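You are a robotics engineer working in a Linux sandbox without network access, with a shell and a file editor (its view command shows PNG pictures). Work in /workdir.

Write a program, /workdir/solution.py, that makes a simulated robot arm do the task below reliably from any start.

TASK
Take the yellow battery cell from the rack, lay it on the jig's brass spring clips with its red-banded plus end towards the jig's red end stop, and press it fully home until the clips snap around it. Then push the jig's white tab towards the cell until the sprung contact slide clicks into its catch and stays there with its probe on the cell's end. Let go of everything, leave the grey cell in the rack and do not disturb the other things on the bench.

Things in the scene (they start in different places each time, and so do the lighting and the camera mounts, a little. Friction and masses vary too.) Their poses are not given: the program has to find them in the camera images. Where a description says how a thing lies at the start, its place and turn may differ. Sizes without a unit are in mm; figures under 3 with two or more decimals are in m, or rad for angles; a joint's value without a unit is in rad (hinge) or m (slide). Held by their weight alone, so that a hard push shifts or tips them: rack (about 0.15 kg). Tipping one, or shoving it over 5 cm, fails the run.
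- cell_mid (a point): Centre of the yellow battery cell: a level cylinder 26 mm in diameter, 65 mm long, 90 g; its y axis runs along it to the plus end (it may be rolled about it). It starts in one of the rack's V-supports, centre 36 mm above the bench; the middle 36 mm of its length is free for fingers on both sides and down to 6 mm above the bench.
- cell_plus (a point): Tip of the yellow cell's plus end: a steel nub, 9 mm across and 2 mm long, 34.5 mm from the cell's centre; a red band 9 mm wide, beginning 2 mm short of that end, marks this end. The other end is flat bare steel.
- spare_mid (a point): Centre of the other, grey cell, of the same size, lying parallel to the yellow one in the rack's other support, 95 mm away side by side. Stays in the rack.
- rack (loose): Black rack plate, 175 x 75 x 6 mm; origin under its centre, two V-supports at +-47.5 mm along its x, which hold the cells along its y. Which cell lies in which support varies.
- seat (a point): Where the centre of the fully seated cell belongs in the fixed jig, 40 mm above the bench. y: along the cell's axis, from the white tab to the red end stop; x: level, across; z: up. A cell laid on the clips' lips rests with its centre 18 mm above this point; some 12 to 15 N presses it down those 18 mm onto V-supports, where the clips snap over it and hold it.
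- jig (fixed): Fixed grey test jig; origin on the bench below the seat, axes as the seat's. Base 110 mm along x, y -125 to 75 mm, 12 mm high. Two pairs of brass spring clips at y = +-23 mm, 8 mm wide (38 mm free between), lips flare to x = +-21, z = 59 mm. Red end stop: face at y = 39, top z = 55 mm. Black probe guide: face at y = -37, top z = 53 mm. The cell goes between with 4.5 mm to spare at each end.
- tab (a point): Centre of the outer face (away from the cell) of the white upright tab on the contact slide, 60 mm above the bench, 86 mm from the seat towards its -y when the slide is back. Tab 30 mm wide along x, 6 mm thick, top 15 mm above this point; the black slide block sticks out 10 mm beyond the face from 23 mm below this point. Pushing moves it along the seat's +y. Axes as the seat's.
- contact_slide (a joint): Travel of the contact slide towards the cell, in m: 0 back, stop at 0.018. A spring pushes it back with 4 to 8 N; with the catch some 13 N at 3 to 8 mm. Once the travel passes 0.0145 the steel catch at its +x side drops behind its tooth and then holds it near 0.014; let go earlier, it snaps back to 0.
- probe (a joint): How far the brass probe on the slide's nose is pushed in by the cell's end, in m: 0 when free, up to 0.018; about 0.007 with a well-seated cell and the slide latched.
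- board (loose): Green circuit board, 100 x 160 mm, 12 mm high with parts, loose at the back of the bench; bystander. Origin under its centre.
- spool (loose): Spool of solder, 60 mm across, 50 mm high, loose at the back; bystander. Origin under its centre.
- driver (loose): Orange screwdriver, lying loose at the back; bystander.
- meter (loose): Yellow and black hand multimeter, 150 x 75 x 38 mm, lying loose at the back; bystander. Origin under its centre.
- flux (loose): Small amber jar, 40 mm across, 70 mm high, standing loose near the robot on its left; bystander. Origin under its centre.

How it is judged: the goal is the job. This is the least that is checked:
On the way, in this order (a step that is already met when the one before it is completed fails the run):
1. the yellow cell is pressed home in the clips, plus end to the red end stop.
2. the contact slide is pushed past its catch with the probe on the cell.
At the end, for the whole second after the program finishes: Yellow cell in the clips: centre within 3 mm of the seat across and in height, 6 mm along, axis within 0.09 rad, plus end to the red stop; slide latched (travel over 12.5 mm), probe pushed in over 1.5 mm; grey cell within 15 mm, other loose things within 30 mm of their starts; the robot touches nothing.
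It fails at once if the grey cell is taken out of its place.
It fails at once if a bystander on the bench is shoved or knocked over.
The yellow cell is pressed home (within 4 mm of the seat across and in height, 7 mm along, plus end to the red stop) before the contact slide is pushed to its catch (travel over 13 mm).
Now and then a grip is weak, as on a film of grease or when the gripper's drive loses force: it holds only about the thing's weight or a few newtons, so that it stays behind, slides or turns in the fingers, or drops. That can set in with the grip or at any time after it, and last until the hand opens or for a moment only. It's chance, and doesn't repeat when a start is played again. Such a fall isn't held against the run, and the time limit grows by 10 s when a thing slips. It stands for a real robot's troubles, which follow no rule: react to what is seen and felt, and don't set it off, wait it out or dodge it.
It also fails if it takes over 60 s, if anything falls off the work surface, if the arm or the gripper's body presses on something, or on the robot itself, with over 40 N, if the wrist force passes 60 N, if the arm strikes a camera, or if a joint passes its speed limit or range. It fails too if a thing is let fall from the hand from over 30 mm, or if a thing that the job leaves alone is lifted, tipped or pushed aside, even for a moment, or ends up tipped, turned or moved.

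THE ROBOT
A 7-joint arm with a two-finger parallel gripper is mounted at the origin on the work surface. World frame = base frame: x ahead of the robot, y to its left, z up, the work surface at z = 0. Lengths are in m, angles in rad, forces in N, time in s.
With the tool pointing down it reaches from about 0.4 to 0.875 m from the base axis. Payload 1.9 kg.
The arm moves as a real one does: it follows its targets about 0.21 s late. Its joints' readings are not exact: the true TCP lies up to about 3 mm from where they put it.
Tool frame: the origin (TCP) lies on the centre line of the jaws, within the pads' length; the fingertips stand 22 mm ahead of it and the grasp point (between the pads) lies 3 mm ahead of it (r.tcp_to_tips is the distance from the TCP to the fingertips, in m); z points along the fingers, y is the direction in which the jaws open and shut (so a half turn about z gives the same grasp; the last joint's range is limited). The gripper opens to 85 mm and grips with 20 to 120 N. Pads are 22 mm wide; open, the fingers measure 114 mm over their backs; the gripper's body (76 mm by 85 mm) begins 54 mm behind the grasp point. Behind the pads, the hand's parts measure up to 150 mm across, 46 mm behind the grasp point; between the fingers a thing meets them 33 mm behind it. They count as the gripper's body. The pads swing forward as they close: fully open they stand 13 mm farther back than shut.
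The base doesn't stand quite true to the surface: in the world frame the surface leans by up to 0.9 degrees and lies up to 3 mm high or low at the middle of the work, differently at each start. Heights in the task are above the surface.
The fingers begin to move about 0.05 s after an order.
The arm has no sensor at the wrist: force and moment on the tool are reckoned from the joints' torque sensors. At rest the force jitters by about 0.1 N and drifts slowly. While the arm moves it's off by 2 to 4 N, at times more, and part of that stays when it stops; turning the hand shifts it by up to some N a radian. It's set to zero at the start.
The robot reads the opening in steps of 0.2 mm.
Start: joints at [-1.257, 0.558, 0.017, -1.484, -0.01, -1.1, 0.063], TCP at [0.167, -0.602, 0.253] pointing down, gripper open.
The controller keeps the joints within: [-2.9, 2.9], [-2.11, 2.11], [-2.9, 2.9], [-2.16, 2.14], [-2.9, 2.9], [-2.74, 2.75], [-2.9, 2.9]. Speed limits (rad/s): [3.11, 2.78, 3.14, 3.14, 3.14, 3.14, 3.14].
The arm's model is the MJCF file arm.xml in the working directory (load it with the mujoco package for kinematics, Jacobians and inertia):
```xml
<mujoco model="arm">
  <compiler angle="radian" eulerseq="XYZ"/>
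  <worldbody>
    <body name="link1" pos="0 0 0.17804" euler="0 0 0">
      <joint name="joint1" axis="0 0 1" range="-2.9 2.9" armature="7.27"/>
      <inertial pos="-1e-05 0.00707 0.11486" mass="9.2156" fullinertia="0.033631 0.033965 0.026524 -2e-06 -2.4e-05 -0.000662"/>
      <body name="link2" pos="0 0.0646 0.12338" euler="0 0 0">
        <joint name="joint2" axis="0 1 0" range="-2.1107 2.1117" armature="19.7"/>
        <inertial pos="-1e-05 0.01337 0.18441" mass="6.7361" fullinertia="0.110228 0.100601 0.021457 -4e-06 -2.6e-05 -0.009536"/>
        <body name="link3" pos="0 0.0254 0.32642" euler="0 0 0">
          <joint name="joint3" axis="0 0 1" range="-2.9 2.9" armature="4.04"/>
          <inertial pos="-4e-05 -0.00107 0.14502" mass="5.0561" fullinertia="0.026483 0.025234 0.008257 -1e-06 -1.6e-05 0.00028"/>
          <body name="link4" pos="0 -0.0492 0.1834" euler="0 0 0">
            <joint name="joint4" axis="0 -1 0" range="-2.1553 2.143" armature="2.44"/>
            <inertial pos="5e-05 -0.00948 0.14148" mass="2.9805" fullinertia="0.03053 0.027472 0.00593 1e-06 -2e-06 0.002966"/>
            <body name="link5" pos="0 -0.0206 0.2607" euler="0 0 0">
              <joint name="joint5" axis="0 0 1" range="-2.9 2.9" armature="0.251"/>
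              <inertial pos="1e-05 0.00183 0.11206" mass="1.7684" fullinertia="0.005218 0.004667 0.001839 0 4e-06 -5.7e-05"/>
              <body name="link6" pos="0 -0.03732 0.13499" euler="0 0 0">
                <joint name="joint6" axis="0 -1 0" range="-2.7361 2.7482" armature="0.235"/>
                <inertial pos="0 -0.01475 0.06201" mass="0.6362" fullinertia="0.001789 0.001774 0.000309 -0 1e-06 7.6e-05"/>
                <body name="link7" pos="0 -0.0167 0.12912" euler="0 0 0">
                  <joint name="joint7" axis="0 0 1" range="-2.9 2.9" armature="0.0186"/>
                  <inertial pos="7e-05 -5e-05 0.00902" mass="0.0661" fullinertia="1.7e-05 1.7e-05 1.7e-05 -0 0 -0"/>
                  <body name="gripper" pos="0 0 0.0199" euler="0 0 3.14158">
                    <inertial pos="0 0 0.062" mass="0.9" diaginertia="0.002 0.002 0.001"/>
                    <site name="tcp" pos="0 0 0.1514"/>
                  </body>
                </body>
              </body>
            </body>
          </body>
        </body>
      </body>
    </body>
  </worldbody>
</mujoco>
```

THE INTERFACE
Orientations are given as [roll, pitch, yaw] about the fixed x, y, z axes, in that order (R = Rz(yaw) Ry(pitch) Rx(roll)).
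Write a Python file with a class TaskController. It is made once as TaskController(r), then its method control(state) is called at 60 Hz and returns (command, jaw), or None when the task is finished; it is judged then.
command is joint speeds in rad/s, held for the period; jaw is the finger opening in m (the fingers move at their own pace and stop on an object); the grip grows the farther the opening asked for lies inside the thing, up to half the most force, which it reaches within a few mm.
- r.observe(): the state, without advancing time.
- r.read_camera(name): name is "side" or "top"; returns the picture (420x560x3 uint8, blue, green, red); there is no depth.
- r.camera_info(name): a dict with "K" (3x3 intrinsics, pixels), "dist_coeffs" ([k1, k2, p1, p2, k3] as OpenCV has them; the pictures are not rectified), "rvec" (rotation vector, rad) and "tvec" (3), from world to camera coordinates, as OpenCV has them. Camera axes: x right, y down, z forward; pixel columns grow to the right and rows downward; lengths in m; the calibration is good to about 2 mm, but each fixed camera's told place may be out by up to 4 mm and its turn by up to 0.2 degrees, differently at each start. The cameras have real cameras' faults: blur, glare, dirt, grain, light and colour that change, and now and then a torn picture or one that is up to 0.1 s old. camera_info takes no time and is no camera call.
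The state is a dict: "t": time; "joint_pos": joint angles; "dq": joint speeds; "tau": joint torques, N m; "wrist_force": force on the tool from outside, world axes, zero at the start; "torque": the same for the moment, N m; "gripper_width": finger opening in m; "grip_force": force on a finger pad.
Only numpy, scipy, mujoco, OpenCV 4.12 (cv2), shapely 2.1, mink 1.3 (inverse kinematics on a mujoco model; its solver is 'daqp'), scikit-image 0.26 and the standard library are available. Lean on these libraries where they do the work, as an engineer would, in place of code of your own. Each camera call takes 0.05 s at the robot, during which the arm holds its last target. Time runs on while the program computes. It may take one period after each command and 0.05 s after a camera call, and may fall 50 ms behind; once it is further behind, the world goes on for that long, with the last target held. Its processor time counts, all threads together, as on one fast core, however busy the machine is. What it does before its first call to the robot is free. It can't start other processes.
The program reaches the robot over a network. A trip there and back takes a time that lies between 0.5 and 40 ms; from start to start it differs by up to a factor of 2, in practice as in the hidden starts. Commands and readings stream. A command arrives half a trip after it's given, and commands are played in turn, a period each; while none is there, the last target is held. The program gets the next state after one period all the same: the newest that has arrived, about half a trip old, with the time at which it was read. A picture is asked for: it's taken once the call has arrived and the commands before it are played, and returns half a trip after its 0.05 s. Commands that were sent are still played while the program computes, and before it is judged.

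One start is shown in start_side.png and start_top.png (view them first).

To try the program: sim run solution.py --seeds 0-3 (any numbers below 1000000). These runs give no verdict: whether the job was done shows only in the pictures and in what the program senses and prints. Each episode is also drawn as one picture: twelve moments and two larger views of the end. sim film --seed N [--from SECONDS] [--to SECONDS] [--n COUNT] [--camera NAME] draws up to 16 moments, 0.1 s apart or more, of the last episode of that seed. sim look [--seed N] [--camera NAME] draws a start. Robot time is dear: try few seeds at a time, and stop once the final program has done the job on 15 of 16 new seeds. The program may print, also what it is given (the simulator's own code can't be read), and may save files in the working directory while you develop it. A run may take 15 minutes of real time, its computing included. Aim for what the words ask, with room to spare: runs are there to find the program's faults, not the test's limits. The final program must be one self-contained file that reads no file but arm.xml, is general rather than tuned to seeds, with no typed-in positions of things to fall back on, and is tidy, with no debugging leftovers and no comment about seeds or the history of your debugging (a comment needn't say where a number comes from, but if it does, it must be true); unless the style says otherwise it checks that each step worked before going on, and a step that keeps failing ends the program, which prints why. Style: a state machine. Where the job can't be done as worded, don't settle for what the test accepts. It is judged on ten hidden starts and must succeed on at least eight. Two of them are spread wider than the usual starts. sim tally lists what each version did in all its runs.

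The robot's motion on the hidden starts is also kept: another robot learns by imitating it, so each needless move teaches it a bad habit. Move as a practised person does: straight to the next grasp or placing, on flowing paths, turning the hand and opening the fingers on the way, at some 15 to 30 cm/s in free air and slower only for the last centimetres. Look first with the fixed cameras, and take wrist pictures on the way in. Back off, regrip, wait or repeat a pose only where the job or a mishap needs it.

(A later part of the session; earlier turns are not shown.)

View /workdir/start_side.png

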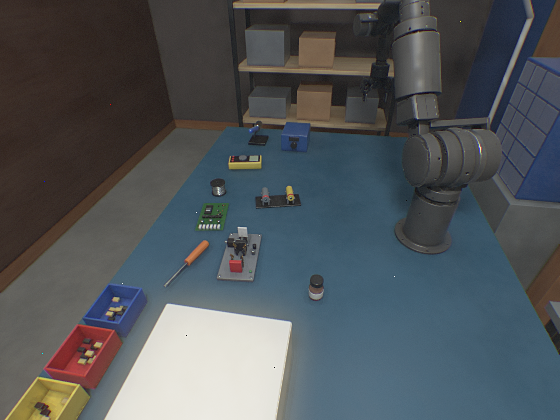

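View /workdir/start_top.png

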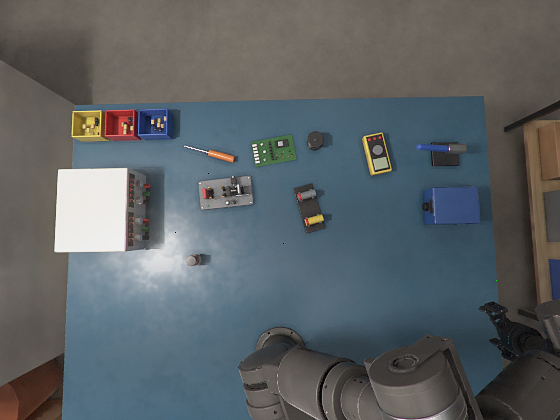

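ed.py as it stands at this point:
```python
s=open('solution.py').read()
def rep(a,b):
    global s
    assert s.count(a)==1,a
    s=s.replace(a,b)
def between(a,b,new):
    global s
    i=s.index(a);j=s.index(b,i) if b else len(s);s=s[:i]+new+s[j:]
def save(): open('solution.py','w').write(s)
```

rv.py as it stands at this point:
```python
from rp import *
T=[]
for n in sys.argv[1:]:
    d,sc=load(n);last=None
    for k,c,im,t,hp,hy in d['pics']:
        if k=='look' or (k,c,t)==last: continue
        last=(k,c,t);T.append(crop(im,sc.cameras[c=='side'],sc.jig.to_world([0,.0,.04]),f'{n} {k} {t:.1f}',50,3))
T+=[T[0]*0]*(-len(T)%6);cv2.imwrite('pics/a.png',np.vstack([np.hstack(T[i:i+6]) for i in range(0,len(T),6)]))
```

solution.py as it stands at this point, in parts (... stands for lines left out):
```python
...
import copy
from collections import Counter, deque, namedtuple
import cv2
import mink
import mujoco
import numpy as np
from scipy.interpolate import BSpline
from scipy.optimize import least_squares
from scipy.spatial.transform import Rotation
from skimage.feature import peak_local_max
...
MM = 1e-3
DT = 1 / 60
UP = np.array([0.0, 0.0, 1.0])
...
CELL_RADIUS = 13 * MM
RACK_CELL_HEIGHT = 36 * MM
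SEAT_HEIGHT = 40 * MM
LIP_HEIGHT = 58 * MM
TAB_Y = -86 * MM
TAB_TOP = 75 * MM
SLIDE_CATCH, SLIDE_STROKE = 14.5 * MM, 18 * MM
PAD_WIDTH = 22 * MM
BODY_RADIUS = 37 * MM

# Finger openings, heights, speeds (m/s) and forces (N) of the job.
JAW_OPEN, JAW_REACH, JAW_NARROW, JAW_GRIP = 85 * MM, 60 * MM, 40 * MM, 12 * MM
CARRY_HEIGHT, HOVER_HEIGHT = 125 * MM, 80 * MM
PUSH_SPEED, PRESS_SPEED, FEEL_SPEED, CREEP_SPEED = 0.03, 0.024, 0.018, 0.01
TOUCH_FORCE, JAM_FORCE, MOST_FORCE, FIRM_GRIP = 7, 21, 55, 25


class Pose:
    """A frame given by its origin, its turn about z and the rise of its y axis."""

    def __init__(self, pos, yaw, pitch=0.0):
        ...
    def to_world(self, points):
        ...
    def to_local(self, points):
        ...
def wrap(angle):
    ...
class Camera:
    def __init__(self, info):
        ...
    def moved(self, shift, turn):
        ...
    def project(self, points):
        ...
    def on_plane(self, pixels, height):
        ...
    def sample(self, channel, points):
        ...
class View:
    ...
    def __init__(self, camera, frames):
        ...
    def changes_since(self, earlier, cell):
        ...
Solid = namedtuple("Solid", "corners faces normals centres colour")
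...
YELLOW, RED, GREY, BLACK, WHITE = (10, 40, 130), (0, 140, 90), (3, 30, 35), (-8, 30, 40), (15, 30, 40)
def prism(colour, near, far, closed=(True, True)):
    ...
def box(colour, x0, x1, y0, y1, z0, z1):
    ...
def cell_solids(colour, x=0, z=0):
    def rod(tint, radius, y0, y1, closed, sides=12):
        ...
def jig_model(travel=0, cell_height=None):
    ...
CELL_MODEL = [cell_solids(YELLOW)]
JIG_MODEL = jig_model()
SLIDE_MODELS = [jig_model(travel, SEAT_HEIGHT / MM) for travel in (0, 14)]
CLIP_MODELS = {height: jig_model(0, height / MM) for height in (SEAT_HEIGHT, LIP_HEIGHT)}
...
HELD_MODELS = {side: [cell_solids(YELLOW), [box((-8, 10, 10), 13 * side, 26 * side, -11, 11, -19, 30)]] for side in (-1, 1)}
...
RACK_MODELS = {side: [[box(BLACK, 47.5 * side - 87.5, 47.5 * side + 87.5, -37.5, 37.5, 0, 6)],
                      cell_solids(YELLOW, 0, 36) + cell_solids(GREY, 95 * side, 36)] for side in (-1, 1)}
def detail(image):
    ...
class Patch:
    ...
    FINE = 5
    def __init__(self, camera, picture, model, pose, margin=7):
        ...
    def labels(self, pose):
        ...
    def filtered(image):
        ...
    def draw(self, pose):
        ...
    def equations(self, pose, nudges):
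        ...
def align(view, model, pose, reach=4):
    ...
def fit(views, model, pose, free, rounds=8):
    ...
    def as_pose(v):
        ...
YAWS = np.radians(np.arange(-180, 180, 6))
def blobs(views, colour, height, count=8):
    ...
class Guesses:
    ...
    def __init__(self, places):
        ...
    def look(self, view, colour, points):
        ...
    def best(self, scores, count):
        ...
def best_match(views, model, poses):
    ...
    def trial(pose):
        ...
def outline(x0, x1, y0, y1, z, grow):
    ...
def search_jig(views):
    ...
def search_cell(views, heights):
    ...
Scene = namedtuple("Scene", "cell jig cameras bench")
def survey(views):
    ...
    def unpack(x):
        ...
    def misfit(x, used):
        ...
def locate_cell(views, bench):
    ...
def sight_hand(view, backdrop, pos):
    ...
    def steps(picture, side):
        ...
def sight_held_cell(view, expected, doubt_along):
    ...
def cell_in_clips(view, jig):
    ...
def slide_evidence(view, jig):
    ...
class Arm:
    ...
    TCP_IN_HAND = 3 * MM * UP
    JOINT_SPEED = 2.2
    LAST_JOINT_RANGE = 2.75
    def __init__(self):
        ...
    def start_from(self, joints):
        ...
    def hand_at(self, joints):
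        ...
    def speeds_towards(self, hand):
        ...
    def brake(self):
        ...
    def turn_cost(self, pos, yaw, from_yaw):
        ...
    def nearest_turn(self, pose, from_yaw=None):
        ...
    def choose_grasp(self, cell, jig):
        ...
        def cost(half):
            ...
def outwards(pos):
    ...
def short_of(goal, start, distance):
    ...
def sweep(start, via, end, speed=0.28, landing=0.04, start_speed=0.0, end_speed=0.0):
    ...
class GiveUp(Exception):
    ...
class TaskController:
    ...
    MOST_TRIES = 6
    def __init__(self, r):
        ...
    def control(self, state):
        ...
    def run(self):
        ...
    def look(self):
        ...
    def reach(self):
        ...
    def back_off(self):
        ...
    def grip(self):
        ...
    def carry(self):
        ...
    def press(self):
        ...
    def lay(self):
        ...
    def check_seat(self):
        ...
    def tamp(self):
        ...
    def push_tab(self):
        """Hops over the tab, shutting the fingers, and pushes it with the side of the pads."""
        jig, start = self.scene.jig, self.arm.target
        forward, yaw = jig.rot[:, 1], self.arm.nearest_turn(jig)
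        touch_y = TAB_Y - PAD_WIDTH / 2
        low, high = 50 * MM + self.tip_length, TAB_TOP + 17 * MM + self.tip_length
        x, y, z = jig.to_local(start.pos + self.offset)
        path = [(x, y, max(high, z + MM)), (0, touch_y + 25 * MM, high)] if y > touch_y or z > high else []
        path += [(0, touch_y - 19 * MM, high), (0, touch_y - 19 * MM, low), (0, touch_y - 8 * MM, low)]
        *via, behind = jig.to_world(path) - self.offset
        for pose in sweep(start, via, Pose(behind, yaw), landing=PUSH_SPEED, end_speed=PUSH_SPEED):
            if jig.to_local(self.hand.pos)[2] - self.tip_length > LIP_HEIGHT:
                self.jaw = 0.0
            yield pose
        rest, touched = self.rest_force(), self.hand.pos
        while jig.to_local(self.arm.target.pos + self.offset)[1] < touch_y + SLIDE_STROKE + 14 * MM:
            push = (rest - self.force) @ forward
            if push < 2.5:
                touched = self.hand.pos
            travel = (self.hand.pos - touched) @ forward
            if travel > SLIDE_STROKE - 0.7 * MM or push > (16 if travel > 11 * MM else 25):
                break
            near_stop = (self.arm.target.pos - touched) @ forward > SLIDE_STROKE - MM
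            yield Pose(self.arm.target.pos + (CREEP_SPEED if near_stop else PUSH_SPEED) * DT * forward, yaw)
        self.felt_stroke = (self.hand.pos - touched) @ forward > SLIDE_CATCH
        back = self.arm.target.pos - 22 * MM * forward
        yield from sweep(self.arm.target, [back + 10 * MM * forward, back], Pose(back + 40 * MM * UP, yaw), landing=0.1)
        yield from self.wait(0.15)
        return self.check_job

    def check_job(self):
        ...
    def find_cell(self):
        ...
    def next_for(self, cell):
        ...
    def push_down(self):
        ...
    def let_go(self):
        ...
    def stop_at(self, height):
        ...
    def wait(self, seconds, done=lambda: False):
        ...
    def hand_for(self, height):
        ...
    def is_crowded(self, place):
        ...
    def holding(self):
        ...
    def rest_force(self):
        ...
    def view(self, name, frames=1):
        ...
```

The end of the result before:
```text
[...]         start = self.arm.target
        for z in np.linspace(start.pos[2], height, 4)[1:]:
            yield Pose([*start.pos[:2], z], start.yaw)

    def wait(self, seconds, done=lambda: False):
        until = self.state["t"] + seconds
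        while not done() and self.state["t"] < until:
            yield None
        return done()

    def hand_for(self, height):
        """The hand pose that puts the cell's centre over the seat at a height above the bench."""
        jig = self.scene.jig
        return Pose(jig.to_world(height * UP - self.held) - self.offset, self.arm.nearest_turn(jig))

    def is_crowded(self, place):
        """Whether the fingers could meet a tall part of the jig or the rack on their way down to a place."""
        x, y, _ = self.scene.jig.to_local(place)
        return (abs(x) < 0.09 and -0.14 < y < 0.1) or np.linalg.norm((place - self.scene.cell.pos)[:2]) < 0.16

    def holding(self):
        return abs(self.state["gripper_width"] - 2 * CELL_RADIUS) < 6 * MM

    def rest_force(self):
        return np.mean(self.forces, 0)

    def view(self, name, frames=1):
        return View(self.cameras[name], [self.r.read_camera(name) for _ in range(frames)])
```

```bash
cd /workdir; python - <<'E'
from ed import *
between("        while jig.to_local(self.arm.target.pos + self.offset)[1]","            push = ",'''        while (ordered := jig.to_local(self.arm.target.pos + self.offset)[1] - touch_y) < SLIDE_STROKE + 14 * MM:
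''')
rep("push > (16 if travel > 11 * MM else 25):","push > (STOP_FORCE if travel > SLIDE_CATCH else JAM_FORCE):")
rep("near_stop = (self.arm.target.pos - touched) @ forward > SLIDE_STROKE - MM","near_stop = max(ordered, (self.arm.target.pos - touched) @ forward) > SLIDE_STROKE - MM")
rep("TOUCH_FORCE, JAM_FORCE, MOST_FORCE, FIRM_GRIP = 7, 21, 55, 25","TOUCH_FORCE, STOP_FORCE, JAM_FORCE, MOST_FORCE, FIRM_GRIP = 7, 16, 22, 55, 25")
save()
E
sim run solution.py --seeds 100-107 | grep -v printed: ; sed -n '1,/^class Arm/p' solution.py
```

```text
seed 100: ran (13.63 s, 0.39 s of it while the program computed)
  peaks (forces smoothed over 0.04 s; joint_speed as a share of its limit): {'wrist_N': 16.27, 'joint_speed': 0.29}
    Done: the cell is in the clips and the slide is latched.
seed 101: ran (13.14 s, 0.26 s of it while the program computed)
  peaks (forces smoothed over 0.04 s; joint_speed as a share of its limit): {'wrist_N': 18.54, 'joint_speed': 0.2}
    Done: the cell is in the clips and the slide is latched.
seed 102: ran (13.26 s, 0.26 s of it while the program computed)
  peaks (forces smoothed over 0.04 s; joint_speed as a share of its limit): {'wrist_N': 15.22, 'joint_speed': 0.26}
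    Done: the cell is in the clips and the slide is latched.
seed 103: ran (13.03 s, 0.17 s of it while the program computed)
  peaks (forces smoothed over 0.04 s; joint_speed as a share of its limit): {'wrist_N': 24.47, 'joint_speed': 0.21}
    Done: the cell is in the clips and the slide is latched.
seed 104: ran (12.98 s, 0.29 s of it while the program computed)
  peaks (forces smoothed over 0.04 s; joint_speed as a share of its limit): {'wrist_N': 19.3, 'joint_speed': 0.39}
    Done: the cell is in the clips and the slide is latched.
seed 105: ran (13.47 s, 0.23 s of it while the program computed)
  peaks (forces smoothed over 0.04 s; joint_speed as a share of its limit): {'wrist_N': 16.85, 'joint_speed': 0.22}
    Done: the cell is in the clips and the slide is latched.
seed 106: ran (13.83 s, 0.21 s of it while the program computed)
  peaks (forces smoothed over 0.04 s; joint_speed as a share of its limit): {'wrist_N': 16.78, 'joint_speed': 0.28}
    Done: the cell is in the clips and the slide is latched.
seed 107: ran (13.2 s, 0.26 s of it while the program computed)
  peaks (forces smoothed over 0.04 s; joint_speed as a share of its limit): {'wrist_N': 17.91, 'joint_speed': 0.31}
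    Done: the cell is in the clips and the slide is latched.
seed 100 drawn, picture: /workdir/pics/film_82_100.png
seed 101 drawn, picture: /workdir/pics/film_82_101.png
seed 102 drawn, picture: /workdir/pics/film_82_102.png
seed 103 drawn, picture: /workdir/pics/film_82_103.png
seed 104 drawn, picture: /workdir/pics/film_82_104.png
seed 105 drawn, picture: /workdir/pics/film_82_105.png
seed 106 drawn, picture: /workdir/pics/film_82_106.png
seed 107 drawn, picture: /workdir/pics/film_82_107.png
8 run
"""Clips the yellow cell into the test jig and latches the jig's contact slide.

The two fixed cameras locate the cell and the jig by fitting drawn models to
their pictures. A state machine then picks, places, presses and latches, and
checks each step by touch or by sight.
"""
import copy
from collections import Counter, deque, namedtuple

import cv2
import mink
import mujoco
import numpy as np
from scipy.interpolate import BSpline
from scipy.optimize import least_squares
from scipy.spatial.transform import Rotation
from skimage.feature import peak_local_max

cv2.setNumThreads(1)

MM = 1e-3
DT = 1 / 60
UP = np.array([0.0, 0.0, 1.0])

# Sizes of the things.
CELL_RADIUS = 13 * MM
RACK_CELL_HEIGHT = 36 * MM
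SEAT_HEIGHT = 40 * MM
LIP_HEIGHT = 58 * MM
TAB_Y = -86 * MM
TAB_TOP = 75 * MM
SLIDE_CATCH, SLIDE_STROKE = 14.5 * MM, 18 * MM
PAD_WIDTH = 22 * MM
BODY_RADIUS = 37 * MM

# Finger openings, heights, speeds (m/s) and forces (N) of the job.
JAW_OPEN, JAW_REACH, JAW_NARROW, JAW_GRIP = 85 * MM, 60 * MM, 40 * MM, 12 * MM
CARRY_HEIGHT, HOVER_HEIGHT = 125 * MM, 80 * MM
PUSH_SPEED, PRESS_SPEED, FEEL_SPEED, CREEP_SPEED = 0.03, 0.024, 0.018, 0.01
TOUCH_FORCE, STOP_FORCE, JAM_FORCE, MOST_FORCE, FIRM_GRIP = 7, 16, 22, 55, 25


class Pose:
    """A frame given by its origin, its turn about z and the rise of its y axis."""

    def __init__(self, pos, yaw, pitch=0.0):
        self.pos, self.yaw, self.pitch = np.array(pos, float), yaw, pitch
        self.rot = Rotation.from_euler("xz", [pitch, yaw]).as_matrix()

    def to_world(self, points):
        return np.asarray(points) @ self.rot.T + self.pos

    def to_local(self, points):
        return (np.asarray(points) - self.pos) @ self.rot


def wrap(angle):
    return (angle + np.pi) % (2 * np.pi) - np.pi


# ---------------------------------------------------------------- cameras

class Camera:
    def __init__(self, info):
        self.K = np.array(info["K"], float).reshape(3, 3)
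        self.dist = np.array(info["dist_coeffs"], float).ravel()
        self.rot = Rotation.from_rotvec(np.ravel(info["rvec"])).as_matrix()
        self.centre = -self.rot.T @ np.ravel(info["tvec"])

    def moved(self, shift, turn):
        other = copy.copy(self)
        other.centre = self.centre + shift
        other.rot = Rotation.from_rotvec(turn).as_matrix() @ self.rot
        return other

    def project(self, points):
        """Pixels of world points, without the Jacobians that slow cv2.projectPoints."""
        p = (np.asarray(points) - self.centre) @ self.rot.T
        x, y = p[..., 0] / p[..., 2], p[..., 1] / p[..., 2]
        k1, k2, p1, p2, k3 = self.dist
        r2 = np.minimum(x * x + y * y, 2.0)
        radial = 1 + r2 * (k1 + r2 * (k2 + r2 * k3))
        u = x * radial + 2 * p1 * x * y + p2 * (r2 + 2 * x * x)
        v = y * radial + 2 * p2 * x * y + p1 * (r2 + 2 * y * y)
        return np.stack([self.K[0, 0] * u + self.K[0, 2], self.K[1, 1] * v + self.K[1, 2]], -1)

    def on_plane(self, pixels, height):
        """World points at the given height that are seen at the given pixels."""
        flat = cv2.undistortPoints(np.array(pixels, float).reshape(-1, 1, 2), self.K, self.dist)
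        rays = cv2.convertPointsToHomogeneous(flat)[:, 0] @ self.rot
        return self.centre + rays * (height - self.centre[2]) / rays[:, 2:]

    def sample(self, channel, points):
        """Values of a one-channel picture at world points of shape (..., n, 3)."""
        pixels = self.project(points).astype(np.float32)
        values = cv2.remap(channel, pixels.reshape(-1, points.shape[-2], 2), None,
                           cv2.INTER_LINEAR, borderMode=cv2.BORDER_REPLICATE)
        return values.reshape(points.shape[:-1])


class View:
    """A picture, its camera and the colour channels that the searches use."""

    def __init__(self, camera, frames):
        self.camera = camera
        self.frame = np.float32(np.median(frames, 0) if len(frames) > 1 else frames[0])
        blue, green, red = cv2.split(self.frame)
        self.light = (blue + green + red) / 3
        self.red = red - green
        self.yellow = np.maximum(np.minimum(red, green) - blue - np.abs(self.red), -30)
        self.warm = red - blue
        amber = (red + green) / 2 - blue
        self.picture = cv2.merge([0.6 * self.light, self.red, amber])
        # The same with shade evened out and grain smoothed, for matching against rough colours.
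        shade = 130 / (cv2.GaussianBlur(self.light, (5, 5), 1) + 30)
        self.amber = amber * shade
        self.evened = cv2.GaussianBlur(cv2.merge([0.15 * self.light, self.red * shade, self.amber]), (5, 5), 0.7)

    def changes_since(self, earlier, cell):
        """A view in which all that stayed put is grey. `cell` is where the cell lay in the earlier view."""
        corners = np.vstack([solid.corners for solid in CELL_MODEL[0]])
        hull = cv2.convexHull(np.round(self.camera.project(cell.to_world(corners))).astype(np.int32))
        mask = cv2.dilate(cv2.fillConvexPoly(np.zeros(self.light.shape, np.uint8), hull, 1), np.ones((5, 5)))
        backdrop = cv2.inpaint(np.uint8(earlier.frame), mask, 2, cv2.INPAINT_TELEA).astype(np.float32)
        gain = (cv2.blur(self.frame, (61, 61)) + 1) / (cv2.blur(backdrop, (61, 61)) + 1)
        return View(self.camera, [np.maximum(self.frame - gain * backdrop + 110, 0)])


# ---------------------------------------------------------------- models

Solid = namedtuple("Solid", "corners faces normals centres colour")

# Rough colours in a View's evened channels, as differences from the blue bench.
YELLOW, RED, GREY, BLACK, WHITE = (10, 40, 130), (0, 140, 90), (3, 30, 35), (-8, 30, 40), (15, 30, 40)


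def prism(colour, near, far, closed=(True, True)):
    """The convex solid between two matching rings of corners, given in mm."""
    n = len(near)
    corners = np.vstack([near, far]) * MM
    faces = [[i, (i + 1) % n, n + (i + 1) % n, n + i] for i in range(n)]
    faces += [list(range(k * n, k * n + n)) for k in (0, 1) if closed[k]]
    centres = np.array([corners[f].mean(0) for f in faces])
    a, b, c = (corners[[f[k] for f in faces]] for k in range(3))
    normals = np.cross(b - a, c - b)
    normals *= np.sign(np.sum(normals * (centres - corners.mean(0)), 1))[:, None]
    return Solid(corners, faces, normals, centres, colour)


def box(colour, x0, x1, y0, y1, z0, z1):
    ring = [(x0, y0), (x1, y0), (x1, y1), (x0, y1)]
    return prism(colour, [(x, y, z0) for x, y in ring], [(x, y, z1) for x, y in ring])


def cell_solids(colour, x=0, z=0):
    def rod(tint, radius, y0, y1, closed, sides=12):
        angles = (np.arange(sides) + 0.5) * 2 * np.pi / sides
        ring = [(x + radius * np.cos(a), z + radius * np.sin(a)) for a in angles]
        return prism(tint, [(u, y0, w) for u, w in ring], [(u, y1, w) for u, w in ring], closed)

    return [rod(colour, 13, -32.5, 21.5, (True, False)), rod(RED, 13, 21.5, 30.5, (False, False)),
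            rod(colour, 13, 30.5, 32.5, (False, True)), rod(GREY, 4.5, 32.5, 34.5, (False, True), 6)]


def jig_model(travel=0, cell_height=None):
    """The jig with its slide pushed in by `travel` mm, and with the cell over the seat if its height is given."""
    parts = [box(RED, -18, 18, 39, 51, 12, 55), box(BLACK, -18, 18, -50, -37, 12, 53),
             box(BLACK, 26, 48, -72, -52, 12, 36), box(WHITE, -15, 15, travel - 86, travel - 80, 37, 75)]
    if cell_height:
        parts += cell_solids(YELLOW, 0, cell_height)
    return [[box(GREY, -55, 55, -125, 75, 0, 12)], [box(BLACK, -16, 16, travel - 96, travel - 66, 12, 37)], parts]


# A model is a list of layers of solids; a later layer covers an earlier one.
CELL_MODEL = [cell_solids(YELLOW)]
JIG_MODEL = jig_model()
SLIDE_MODELS = [jig_model(travel, SEAT_HEIGHT / MM) for travel in (0, 14)]
CLIP_MODELS = {height: jig_model(0, height / MM) for height in (SEAT_HEIGHT, LIP_HEIGHT)}
# The cell between two fingers; the key is the side of the finger that is nearer the camera.
HELD_MODELS = {side: [cell_solids(YELLOW), [box((-8, 10, 10), 13 * side, 26 * side, -11, 11, -19, 30)]] for side in (-1, 1)}
# The rack's origin is put under the yellow cell; the key is the side that the grey cell is on.
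RACK_MODELS = {side: [[box(BLACK, 47.5 * side - 87.5, 47.5 * side + 87.5, -37.5, 37.5, 0, 6)],
                      cell_solids(YELLOW, 0, 36) + cell_solids(GREY, 95 * side, 36)] for side in (-1, 1)}


# ---------------------------------------------------------------- fitting

def detail(image):
    """The image less its slow changes, which are mostly glare and soft shadow."""
    return image - cv2.GaussianBlur(image, (11, 11), 2.5)


class Patch:
    """The part of a picture around a model, to be compared with drawings of that model."""

    FINE = 5

    def __init__(self, camera, picture, model, pose, margin=7):
        self.camera = camera
        eye = pose.to_local(self.camera.centre)
        corners, self.faces, owners, colours = [], [], [], []
        for layer in model:
            for solid in sorted(layer, key=lambda s: -np.linalg.norm((s.corners.mean(0) - eye)[:2])):
                facing = np.sum(solid.normals * (eye - solid.centres), 1) > 0
                first = sum(map(len, corners))
                self.faces += [np.add(f, first) for f, seen in zip(solid.faces, facing) if seen]
                owners += [len(corners)] * facing.sum()
                colours += [solid.colour] * facing.sum()
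                corners.append(solid.corners)
        self.corners = np.vstack(corners)
        self.colours = np.array(colours, np.float32)
        # Faces of one solid are drawn towards a common colour.
        same = np.equal.outer(owners, owners)
        self.likeness = 0.5 * (1.01 * np.eye(len(owners)) - same / same.sum(1))
        pixels = self.camera.project(pose.to_world(self.corners))
        self.origin = np.floor(pixels.min(0)).astype(int) - margin
        self.size = np.ceil(pixels.max(0)).astype(int) + margin - self.origin
        cols, rows = (np.clip(self.origin[k] + np.arange(self.size[k]), 0, picture.shape[1 - k] - 1)
                      for k in (0, 1))
        self.seen = detail(picture[np.ix_(rows, cols)])
        self.count = self.size.prod()
        self.weights = np.ones(self.count, np.float32)
        self.pixel_of = np.arange(self.count).reshape(self.size[::-1]).repeat(self.FINE, 0).repeat(self.FINE, 1)
        self.quality = 0.0

    def labels(self, pose):
        pixels = self.camera.project(pose.to_world(self.corners)) - self.origin
        fixed = np.round(((pixels + 0.5) * self.FINE - 0.5) * 16).astype(np.int32)
        canvas = np.zeros(self.pixel_of.shape, np.uint8)
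        for label, face in enumerate(self.faces, 1):
            cv2.fillConvexPoly(canvas, fixed[face], label, cv2.LINE_8, 4)
        return canvas

    @staticmethod
    def filtered(image):
        return detail(cv2.GaussianBlur(image, (3, 3), 0.5))

    def draw(self, pose):
        palette = np.zeros((3, 256), np.float32)
        palette[:, 1:len(self.faces) + 1] = self.colours.T
        labels = self.labels(pose)
        return self.filtered(cv2.merge([cv2.resize(cv2.LUT(labels, p), tuple(self.size),
                                                   interpolation=cv2.INTER_AREA) for p in palette]))

    def equations(self, pose, nudges):
        """Normal equations for a change of pose, with the face colours left free to follow it."""
        n = len(self.faces) + 1
        counts = np.bincount((self.pixel_of * n + self.labels(pose)).ravel(), minlength=self.count * n)
        cover = counts.reshape(*self.size[::-1], n).astype(np.float32) / self.FINE ** 2
        near = cv2.dilate((cover[..., 0] < 1).astype(np.uint8), np.ones((7, 7))).ravel() > 0
        basis = self.filtered(np.ascontiguousarray(cover[..., 1:])).reshape(self.count, -1)
        weighted = basis.T * self.weights
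        to_colours = np.linalg.inv(weighted @ basis + self.likeness).astype(np.float32) @ weighted
        seen = self.seen.reshape(-1, 3)
        self.colours = to_colours @ seen
        left = seen - basis @ self.colours
        error = np.sum(left ** 2, 1)
        self.quality = 1 - error[near].sum() / (np.sum(seen[near] ** 2) + 1)
        slopes = np.array([(self.draw(ahead) - self.draw(back)).reshape(-1, 3) / 2 for ahead, back in nudges])
        unexplained = slopes - basis @ (to_colours @ slopes)
        pulls = (slopes * self.weights[:, None]).reshape(len(nudges), -1)
        self.weights = (near / (1 + error / (4 * error[near].mean() + 1))).astype(np.float32)
        return pulls @ unexplained.reshape(len(nudges), -1).T, pulls @ left.ravel()


def align(view, model, pose, reach=4):
    """Slides a model, in its rough colours, to where it best matches the view; also returns the match."""
    patch = Patch(view.camera, view.evened, model, pose, margin=reach + 3)
    match = cv2.matchTemplate(patch.seen, patch.draw(pose)[reach:-reach, reach:-reach], cv2.TM_CCORR_NORMED)
    _, score, _, shift = cv2.minMaxLoc(match)
    pixel = view.camera.project(pose.pos) + shift - reach
    return Pose(view.camera.on_plane(pixel, pose.pos[2])[0], pose.yaw, pose.pitch), score


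def fit(views, model, pose, free, rounds=8):
    """Gauss-Newton fit of a model's pose to pictures.

    `free` picks from (x, y, z, yaw, pitch). Returns the pose and the share of
    the picture's detail that the model explains in the best view.
    """
    steps = np.diag([1.2 * MM, 1.2 * MM, 1.2 * MM, 0.025, 0.04])[list(free)]
    patches = [Patch(view.camera, view.picture, model, pose) for view in views]
    values = np.r_[pose.pos, pose.yaw, pose.pitch]

    def as_pose(v):
        return Pose(v[:3], v[3], v[4])

    for done in range(rounds):
        nudges = [(as_pose(values + step), as_pose(values - step)) for step in steps]
        normal, pull = map(sum, zip(*(patch.equations(as_pose(values), nudges) for patch in patches)))
        change = np.clip(np.linalg.solve(normal + np.eye(len(steps)), pull), -2.5, 2.5)
        values = values + change @ steps
        if done and np.abs(change).max() < 0.1:
            break
    return as_pose(values), max(patch.quality for patch in patches)


# ---------------------------------------------------------------- searching

YAWS = np.radians(np.arange(-180, 180, 6))


def blobs(views, colour, height, count=8):
    """Places within the arm's reach where either camera sees a small spot of the colour."""
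    places = []
    for view in views:
        channel = getattr(view, colour)
        spots = cv2.GaussianBlur(channel, (0, 0), 2) - cv2.GaussianBlur(channel, (0, 0), 6)
        peaks = peak_local_max(spots, min_distance=5, threshold_abs=4, num_peaks=60)
        if len(peaks):
            points = view.camera.on_plane(peaks[:, ::-1], height)
            reach = np.hypot(points[:, 0], points[:, 1])
            places += list(points[(reach > 0.3) & (reach < 0.92) & (points[:, 0] > 0)][:count])
    return np.reshape(places, (-1, 3))


class Guesses:
    """Every pairing of some places with a turn about z, to be scored all at once."""

    def __init__(self, places):
        self.places = places
        self.turns = Rotation.from_rotvec(np.outer(YAWS, UP)).as_matrix()

    def look(self, view, colour, points):
        """A colour channel at points given in mm from each guessed place."""
        turned = np.einsum("yij,pj->ypi", self.turns, np.array(points) * MM)
        return view.camera.sample(getattr(view, colour), self.places[:, None, None] + turned)

    def best(self, scores, count):
        """The best poses and their scores, at most one for each thing that was seen."""
        found = []
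        for place in np.argsort(-scores.max(1)):
            if all(np.linalg.norm(self.places[place] - pose.pos) > 0.05 for pose, _ in found):
                found.append((Pose(self.places[place], YAWS[scores[place].argmax()]), scores[place].max()))
        return found[:count]


def best_match(views, model, poses):
    """The pose that matches best over all views, slid into place in the first, and its mean match."""
    def trial(pose):
        pose, match = align(views[0], model, pose)
        return pose, np.mean([match] + [align(view, model, pose)[1] for view in views[1:]])

    return max(map(trial, poses), key=lambda result: result[1])


def outline(x0, x1, y0, y1, z, grow):
    """Points along the sides of a rectangle, each side moved outwards by `grow`."""
    shares = np.linspace(0.1, 0.9, 5)
    return ([(x0 + s * (x1 - x0), y, z) for y in (y0 - grow, y1 + grow) for s in shares]
            + [(x, y0 + s * (y1 - y0), z) for x in (x0 - grow, x1 + grow) for s in shares])


def search_jig(views):
    """Rough pose of the jig: a red block at one end of a grey plate on the blue bench."""
    stop = np.array([0, 45, 45])
    guesses = Guesses(blobs(views, "red", stop[2] * MM))
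    if not len(guesses.places):
        return None
    scores = 0
    for view in views:
        inner, outer = (guesses.look(view, "warm", outline(-55, 55, -125, 75, 10, grow) - stop)
                        for grow in (-10, 10))
        scores += 2 * np.tanh((inner - outer) / 15).mean(-1)
        red = guesses.look(view, "red", [(-8, 0, 0), (0, 0, 0), (8, 0, 0),
                                         (-36, 0, 0), (36, 0, 0), (0, -40, 0), (0, 55, 0)])
        scores += np.tanh((red[..., :3].mean(-1) - red[..., 3:].max(-1)) / 30)
    poses = [Pose(pose.to_world(-stop * MM), pose.yaw) for pose, _ in guesses.best(scores, 2)]
    pose, match = best_match(views, JIG_MODEL, poses)
    return pose if match > 0.25 else None


def search_cell(views, heights):
    """Rough pose of the yellow cell: a short yellow bar with a red band at one end."""
    guesses = Guesses(np.vstack([blobs(views, "yellow", height) for height in heights]))
    if not len(guesses.places):
        return None
    around = [(x, y, 0) for x in (-32, 32) for y in (-20, 0, 20)] + [(0, -55, 0), (0, 62, 0)]
    scores = 0
    for view in views:
        inside = guesses.look(view, "yellow", [(x, y, 0) for x in (-6, 6) for y in (-15, 0, 15)])
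        contrast = inside.mean(-1) - guesses.look(view, "yellow", around).max(-1)
        red = guesses.look(view, "red", [(0, y * end, 10) for end in (1, -1) for y in range(16, 48, 4)])
        band = red[..., :8].max(-1) - red[..., 8:].max(-1)
        scores += np.tanh(contrast / 100) + 0.4 * np.tanh(band / 60)
    trials = []
    for rough, score in guesses.best(scores / len(views), 3):
        # The yellowest spot lies off the cell's centre, away from the band.
        centre = rough.to_world([0, 8 * MM, 0])
        pose, match = best_match(views, CELL_MODEL, [Pose(centre, rough.yaw + t) for t in np.linspace(-0.5, 0.5, 5)])
        trials.append((pose, match + 0.5 * score))
    pose, _ = max(trials, key=lambda trial: trial[1])
    turns = np.add.outer([0, np.pi], [-0.12, 0, 0.12]).ravel()
    pose, match = best_match(views, CELL_MODEL, [Pose(pose.pos, pose.yaw + turn) for turn in turns])
    return pose if match > 0.4 else None


Scene = namedtuple("Scene", "cell jig cameras bench")


def survey(views):
    """Finds the cell and the jig, and trims the cameras so that they agree on both.

    Returns a Scene, whose `bench` gives the surface's height from (x, y, 1),
    or None if the pictures don't give a consistent answer.
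    """
    jig, cell = search_jig(views), search_cell(views, [RACK_CELL_HEIGHT])
    if jig is None or cell is None:
        return None
    # The rack's outline tells which side the grey cell is on, and the turn more closely.
    trials = [(model, align(views[0], model, Pose(cell.pos - RACK_CELL_HEIGHT * UP, cell.yaw + turn)))
              for model in RACK_MODELS.values() for turn in np.linspace(-0.18, 0.18, 5)]
    rack_model, (rack, _) = max(trials, key=lambda trial: trial[1][1])
    things = [(rack_model, rack), (JIG_MODEL, jig)]
    fits = [[fit([view], model, align(view, model, pose)[0], (0, 1, 3)) for view in views]
            for model, pose in things]
    mark = 20 * MM * UP
    pixels = np.array([[v.camera.project(pose.pos + mark) for v, (pose, _) in zip(views, row)] for row in fits])
    yaws, quality = np.array([[(pose.yaw, share) for pose, share in row] for row in fits]).transpose(2, 0, 1)
    if quality.max(1).min() < 0.25:
        return None
    middle = (rack.pos + jig.pos)[:2] / 2
    # Expected size of each camera's errors of place and turn, and of the bench's lean and height.
    spread = np.r_[np.tile(np.repeat([2 * MM, 0.0017], 3), 2), 0.008, 0.008, 1.7 * MM]

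    def unpack(x):
        errors = x[4:] * spread
        cameras = [v.camera.moved(*e) for v, e in zip(views, errors[:12].reshape(2, 2, 3))]
        bench = np.r_[errors[12:14], errors[14] - errors[12:14] @ middle]
        flat = x[:4].reshape(2, 2)
        return np.c_[flat, flat @ bench[:2] + bench[2]], cameras, bench

    def misfit(x, used):
        places, cameras, _ = unpack(x)
        drawn = np.stack([camera.project(places + mark) for camera in cameras], 1)
        return np.r_[(drawn - pixels)[used].ravel() / 0.12, x[4:]]

    # If the four fits disagree, the poorer of each thing's two is left out in turn.
    poorer = quality < quality.max(1, keepdims=True)
    for doubted in ([0, 0], *np.eye(2)[np.argsort(quality.min(1) / quality.max(1))]):
        used = ~(poorer & np.array(doubted, bool)[:, None])
        result = least_squares(misfit, np.r_[rack.pos[:2], jig.pos[:2], np.zeros(15)], method="lm", args=(used,))
        turns = np.average(yaws, 1, used * [0.7, 0.3])
        if result.cost < 12 and np.abs(yaws - turns[:, None])[used].max() < 0.035:
            places, cameras, bench = unpack(result.x)
            return Scene(Pose(places[0] + RACK_CELL_HEIGHT * UP, turns[0]), Pose(places[1], turns[1]), cameras, bench)
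    return None


def locate_cell(views, bench):
    """Full pose of the cell wherever it has come to lie, or None."""
    pose = search_cell(views, MM * np.array([14, 30, 45, 60]))
    if pose is None:
        return None
    top, side = views
    pixels = np.r_[top.camera.project(pose.pos), side.camera.project(align(side, CELL_MODEL, pose)[0].pos)]
    place = least_squares(lambda p: np.r_[top.camera.project(p), side.camera.project(p)] - pixels, pose.pos).x
    pose, _ = fit(views, CELL_MODEL, Pose(place, pose.yaw), range(5))
    return pose if 0 < pose.pos[2] - bench @ [*pose.pos[:2], 1] < 0.1 else None


# ---------------------------------------------------------------- checking

def sight_hand(view, backdrop, pos):
    """How far the hand is from `pos` across the line of sight, by the two sides of its round body.

    `backdrop` is the same camera's view without the hand. An edge of the hand
    shows both in the picture and in its difference from the backdrop.
    """
    across = np.cross(pos - view.camera.centre, UP)
    across /= np.linalg.norm(across)
    shifts = np.arange(-11, 11.1, 0.25) * MM
    axis = pos + np.outer(np.linspace(98, 150, 20) * MM, UP)

    def steps(picture, side):
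        inner, outer = (axis[:, None] + np.outer(shifts + side * (BODY_RADIUS + gap), across)
                        for gap in (-2.5 * MM, 2.5 * MM))
        rows = np.array([view.camera.sample(c, outer) - view.camera.sample(c, inner) for c in cv2.split(picture)])
        return rows.reshape(3, 4, -1, len(shifts)).mean(2)

    strength = 0
    for side in (-1, 1):
        now, before = steps(view.picture, side), steps(backdrop.picture, side)
        strength += np.sqrt(np.linalg.norm([now, now - before], axis=1).min(0).sum(0))
    best = np.argmax(strength)
    return shifts[best] * across if 0 < best < len(shifts) - 1 else np.zeros(3)


def sight_held_cell(view, expected, doubt_along):
    """How far the held cell is from its expected pose, in that pose's axes; zero if it isn't seen clearly.

    `doubt_along` is the expected error along the cell's axis, in mm.
    """
    model = HELD_MODELS[1 if expected.to_local(view.camera.centre)[0] > 0 else -1]
    pose, match = align(view, model, expected, reach=7)
    if match < 0.3:
        return np.zeros(3)
    pose, _ = fit([view], model, pose, (0, 2), rounds=3)
    origin = view.camera.project(expected.pos)
    moved = view.camera.project(pose.pos) - origin
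    slopes = (view.camera.project(expected.to_world(MM * np.eye(3))) - origin).T
    # One view fixes two of three axes. A small shift is shared among them; a large one is a slip downwards.
    for spread in ([2, doubt_along, 2], [2, doubt_along, 15]):
        prior = np.diag(np.square(spread))
        shift = prior @ slopes.T @ np.linalg.solve(slopes @ prior @ slopes.T + 0.08 * np.eye(2), moved)
        if shift[2] > -3:
            break
    return shift * MM


def cell_in_clips(view, jig):
    """Whether the cell is "seated", lies "proud" on the clips, or is "absent"."""
    height = max(CLIP_MODELS, key=lambda h: align(view, CLIP_MODELS[h], jig, reach=1)[1])
    back = [(x, y, z / MM + 12) for z in CLIP_MODELS for x in (-4, 0, 4) for y in range(2, 20, 4)]
    on_cell, on_base = (view.camera.sample(view.amber, jig.to_world(MM * np.array(points)))
                        for points in (back, outline(-55, 55, -20, 75, 12, -10)))
    if np.median(on_cell.reshape(2, -1), 1).max() - np.median(on_base) < 19:
        return "absent"
    return "seated" if height == SEAT_HEIGHT else "proud"


def slide_evidence(view, jig):
    """Positive if the picture fits the latched slide better than the slide at rest."""
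    back, forward = (fit([view], model, jig, (0,), rounds=1)[1] for model in SLIDE_MODELS)
    return forward - back


# ---------------------------------------------------------------- arm

class Arm:
```

```bash
cd /workdir; sim run solution.py --seeds 108-115 | grep -v -e printed: -e drawn; sim tally | tail -2; python - <<'E'
import cv2,glob,numpy as np
T=[]
for s in range(100,116):
    f=glob.glob(f'pics/film_*_{s}.png')
    if not f: print('no film',s);continue
    im=cv2.imread(f[0])[675:]
    for x0,x1,y0,y1,dx,dy in((165,330,160,280,16,0),(830,960,215,345,0,-14)):
        a=im.astype(np.float32);r=cv2.GaussianBlur(a[...,2]-a[...,1]-1.5*abs(a[...,1]-a[...,0]),(0,0),2)[y0:y1,x0:x1]
        v,u=np.unravel_index(r.argmax(),r.shape);u+=x0+dx;v+=y0+dy
        o=cv2.resize(im[v-30:v+30,u-34:u+34],None,fx=3.6,fy=3.6,interpolation=cv2.INTER_CUBIC);cv2.putText(o,str(s),(2,14),0,.5,(0,255,255));T.append(o)
T+=[T[0]*0]*(-len(T)%8);cv2.imwrite('pics/a.png',np.vstack([np.hstack(T[i:i+8]) for i in range(0,len(T),8)]))
E
```

View /workdir/pics/a.png

```text
seed 108: ran (13.5 s, 0.19 s of it while the program computed)
  peaks (forces smoothed over 0.04 s; joint_speed as a share of its limit): {'wrist_N': 12.69, 'joint_speed': 0.31}
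    Done: the cell is in the clips and the slide is latched.
seed 109: ran (13.82 s, 0.23 s of it while the program computed)
  peaks (forces smoothed over 0.04 s; joint_speed as a share of its limit): {'wrist_N': 14.43, 'joint_speed': 0.33}
    Done: the cell is in the clips and the slide is latched.
seed 110: ran (15.44 s, 0.25 s of it while the program computed)
  peaks (forces smoothed over 0.04 s; joint_speed as a share of its limit): {'wrist_N': 19.41, 'joint_speed': 0.24}
    The cell isn't home yet.
    Done: the cell is in the clips and the slide is latched.
seed 111: ran (13.57 s, 0.18 s of it while the program computed)
  peaks (forces smoothed over 0.04 s; joint_speed as a share of its limit): {'wrist_N': 22.93, 'joint_speed': 0.31}
    Done: the cell is in the clips and the slide is latched.
seed 112: ran (13.22 s, 0.17 s of it while the program computed)
  peaks (forces smoothed over 0.04 s; joint_speed as a share of its limit): {'wrist_N': 15.44, 'joint_speed': 0.37}
    Done: the cell is in the clips and the slide is latched.
seed 113: ran (14.25 s, 0.19 s of it while the program computed)
  peaks (forces smoothed over 0.04 s; joint_speed as a share of its limit): {'wrist_N': 22.01, 'joint_speed': 0.23}
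    Done: the cell is in the clips and the slide is latched.
seed 114: ran (13.57 s, 0.19 s of it while the program computed)
  peaks (forces smoothed over 0.04 s; joint_speed as a share of its limit): {'wrist_N': 15.48, 'joint_speed': 0.2}
    Done: the cell is in the clips and the slide is latched.
seed 115: ran (13.46 s, 0.17 s of it while the program computed)
  peaks (forces smoothed over 0.04 s; joint_speed as a share of its limit): {'wrist_N': 15.88, 'joint_speed': 0.38}
    Done: the cell is in the clips and the slide is latched.
8 run
version 17, fault_stay.py: 1 runs, on seeds 29; peak wrist force 22 N, highest fall 0 mm, largest shift of a thing to be left alone 4 mm
version 18, solution.py as it stands: 16 runs, on seeds 100-115; peak wrist force 24 N, highest fall 1 mm, largest shift of a thing to be left alone 4 mm
```

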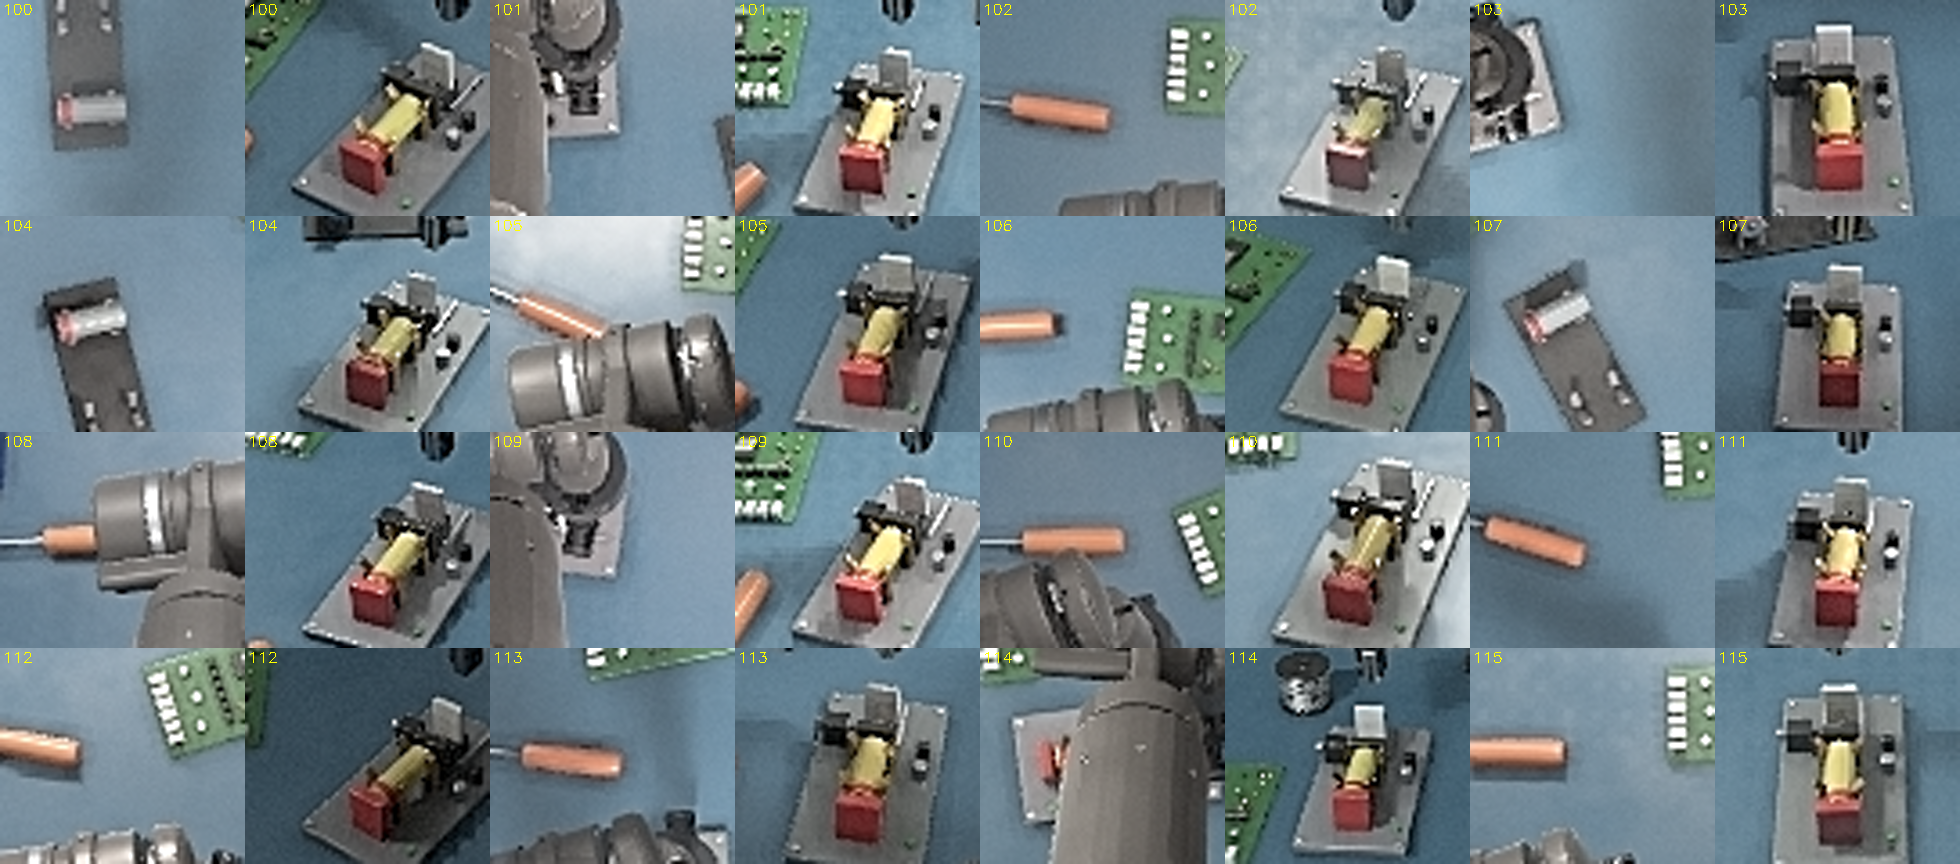

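```bash
cd /workdir; f=$(sim film --seed 110 --from 6.4 --to 10.9 --n 16 --camera side | grep -o '/workdir[^ ]*png'); echo $f; python - "$f" <<'E'
import cv2,sys,numpy as np
im=cv2.imread(sys.argv[1]);print(im.shape);h,w=im.shape[0]//4,im.shape[1]//4
T=[cv2.resize(im[r*h+int(.48*h):r*h+int(.76*h),c*w+int(.39*w):c*w+int(.6*w)],(400,400),interpolation=cv2.INTER_CUBIC) for r in range(4) for c in range(4)]
for i,t in enumerate(T): cv2.putText(t,'%.1f'%(6.4+.3*i),(2,16),0,.6,(0,255,255))
cv2.imwrite('pics/a.png',np.vstack([np.hstack(T[i:i+4]) for i in range(0,16,4)]))
E
grep -n -i -E 'seed|debug|pickle|open\(' solution.py; wc -l solution.py
```

View /workdir/pics/a.png

```text
/workdir/pics/part_0_110.png
(900, 1200, 3)
985 solution.py
```

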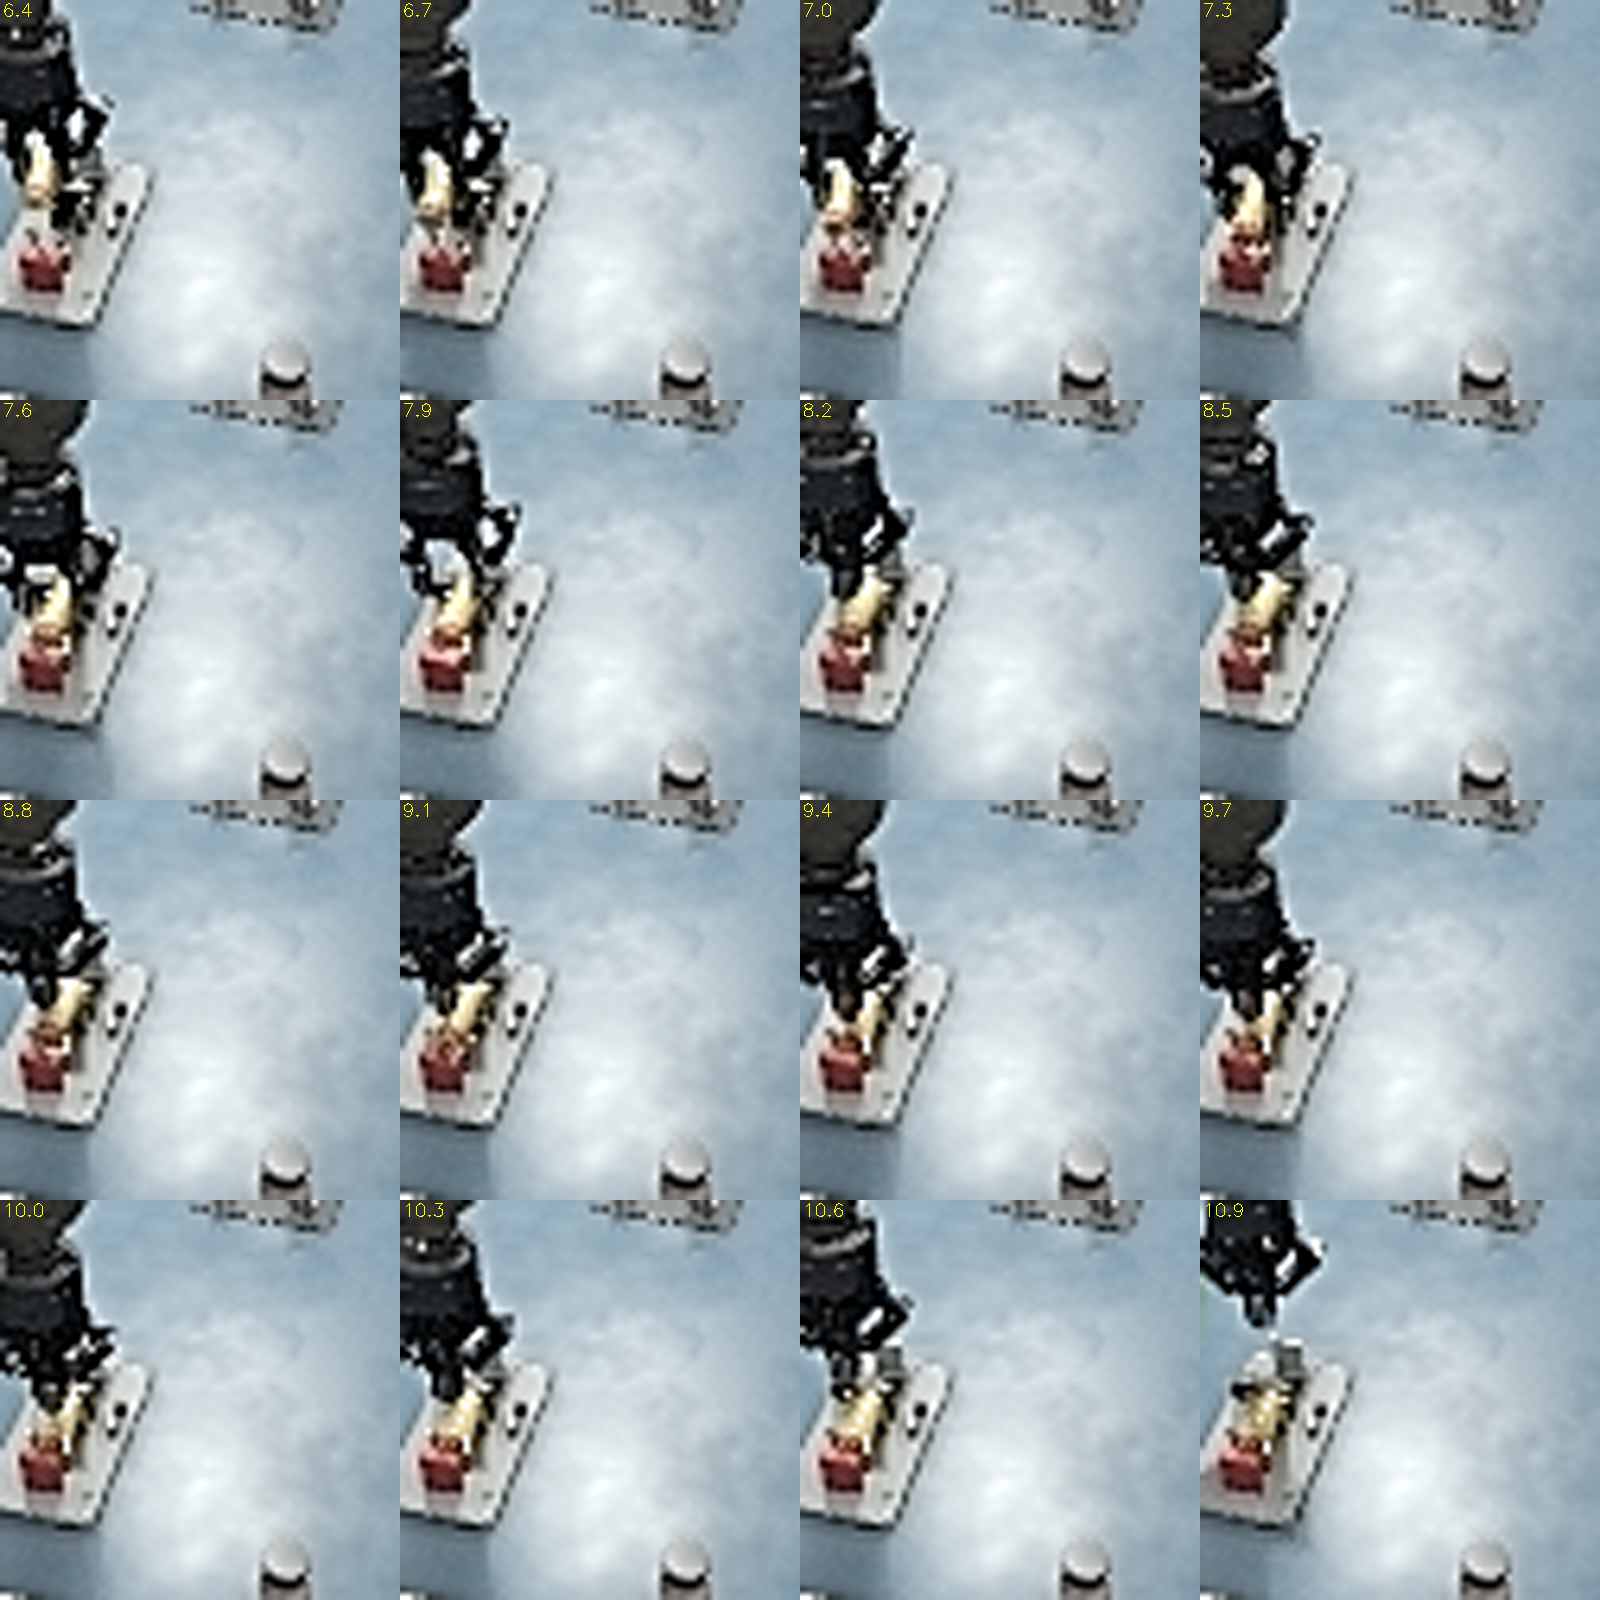

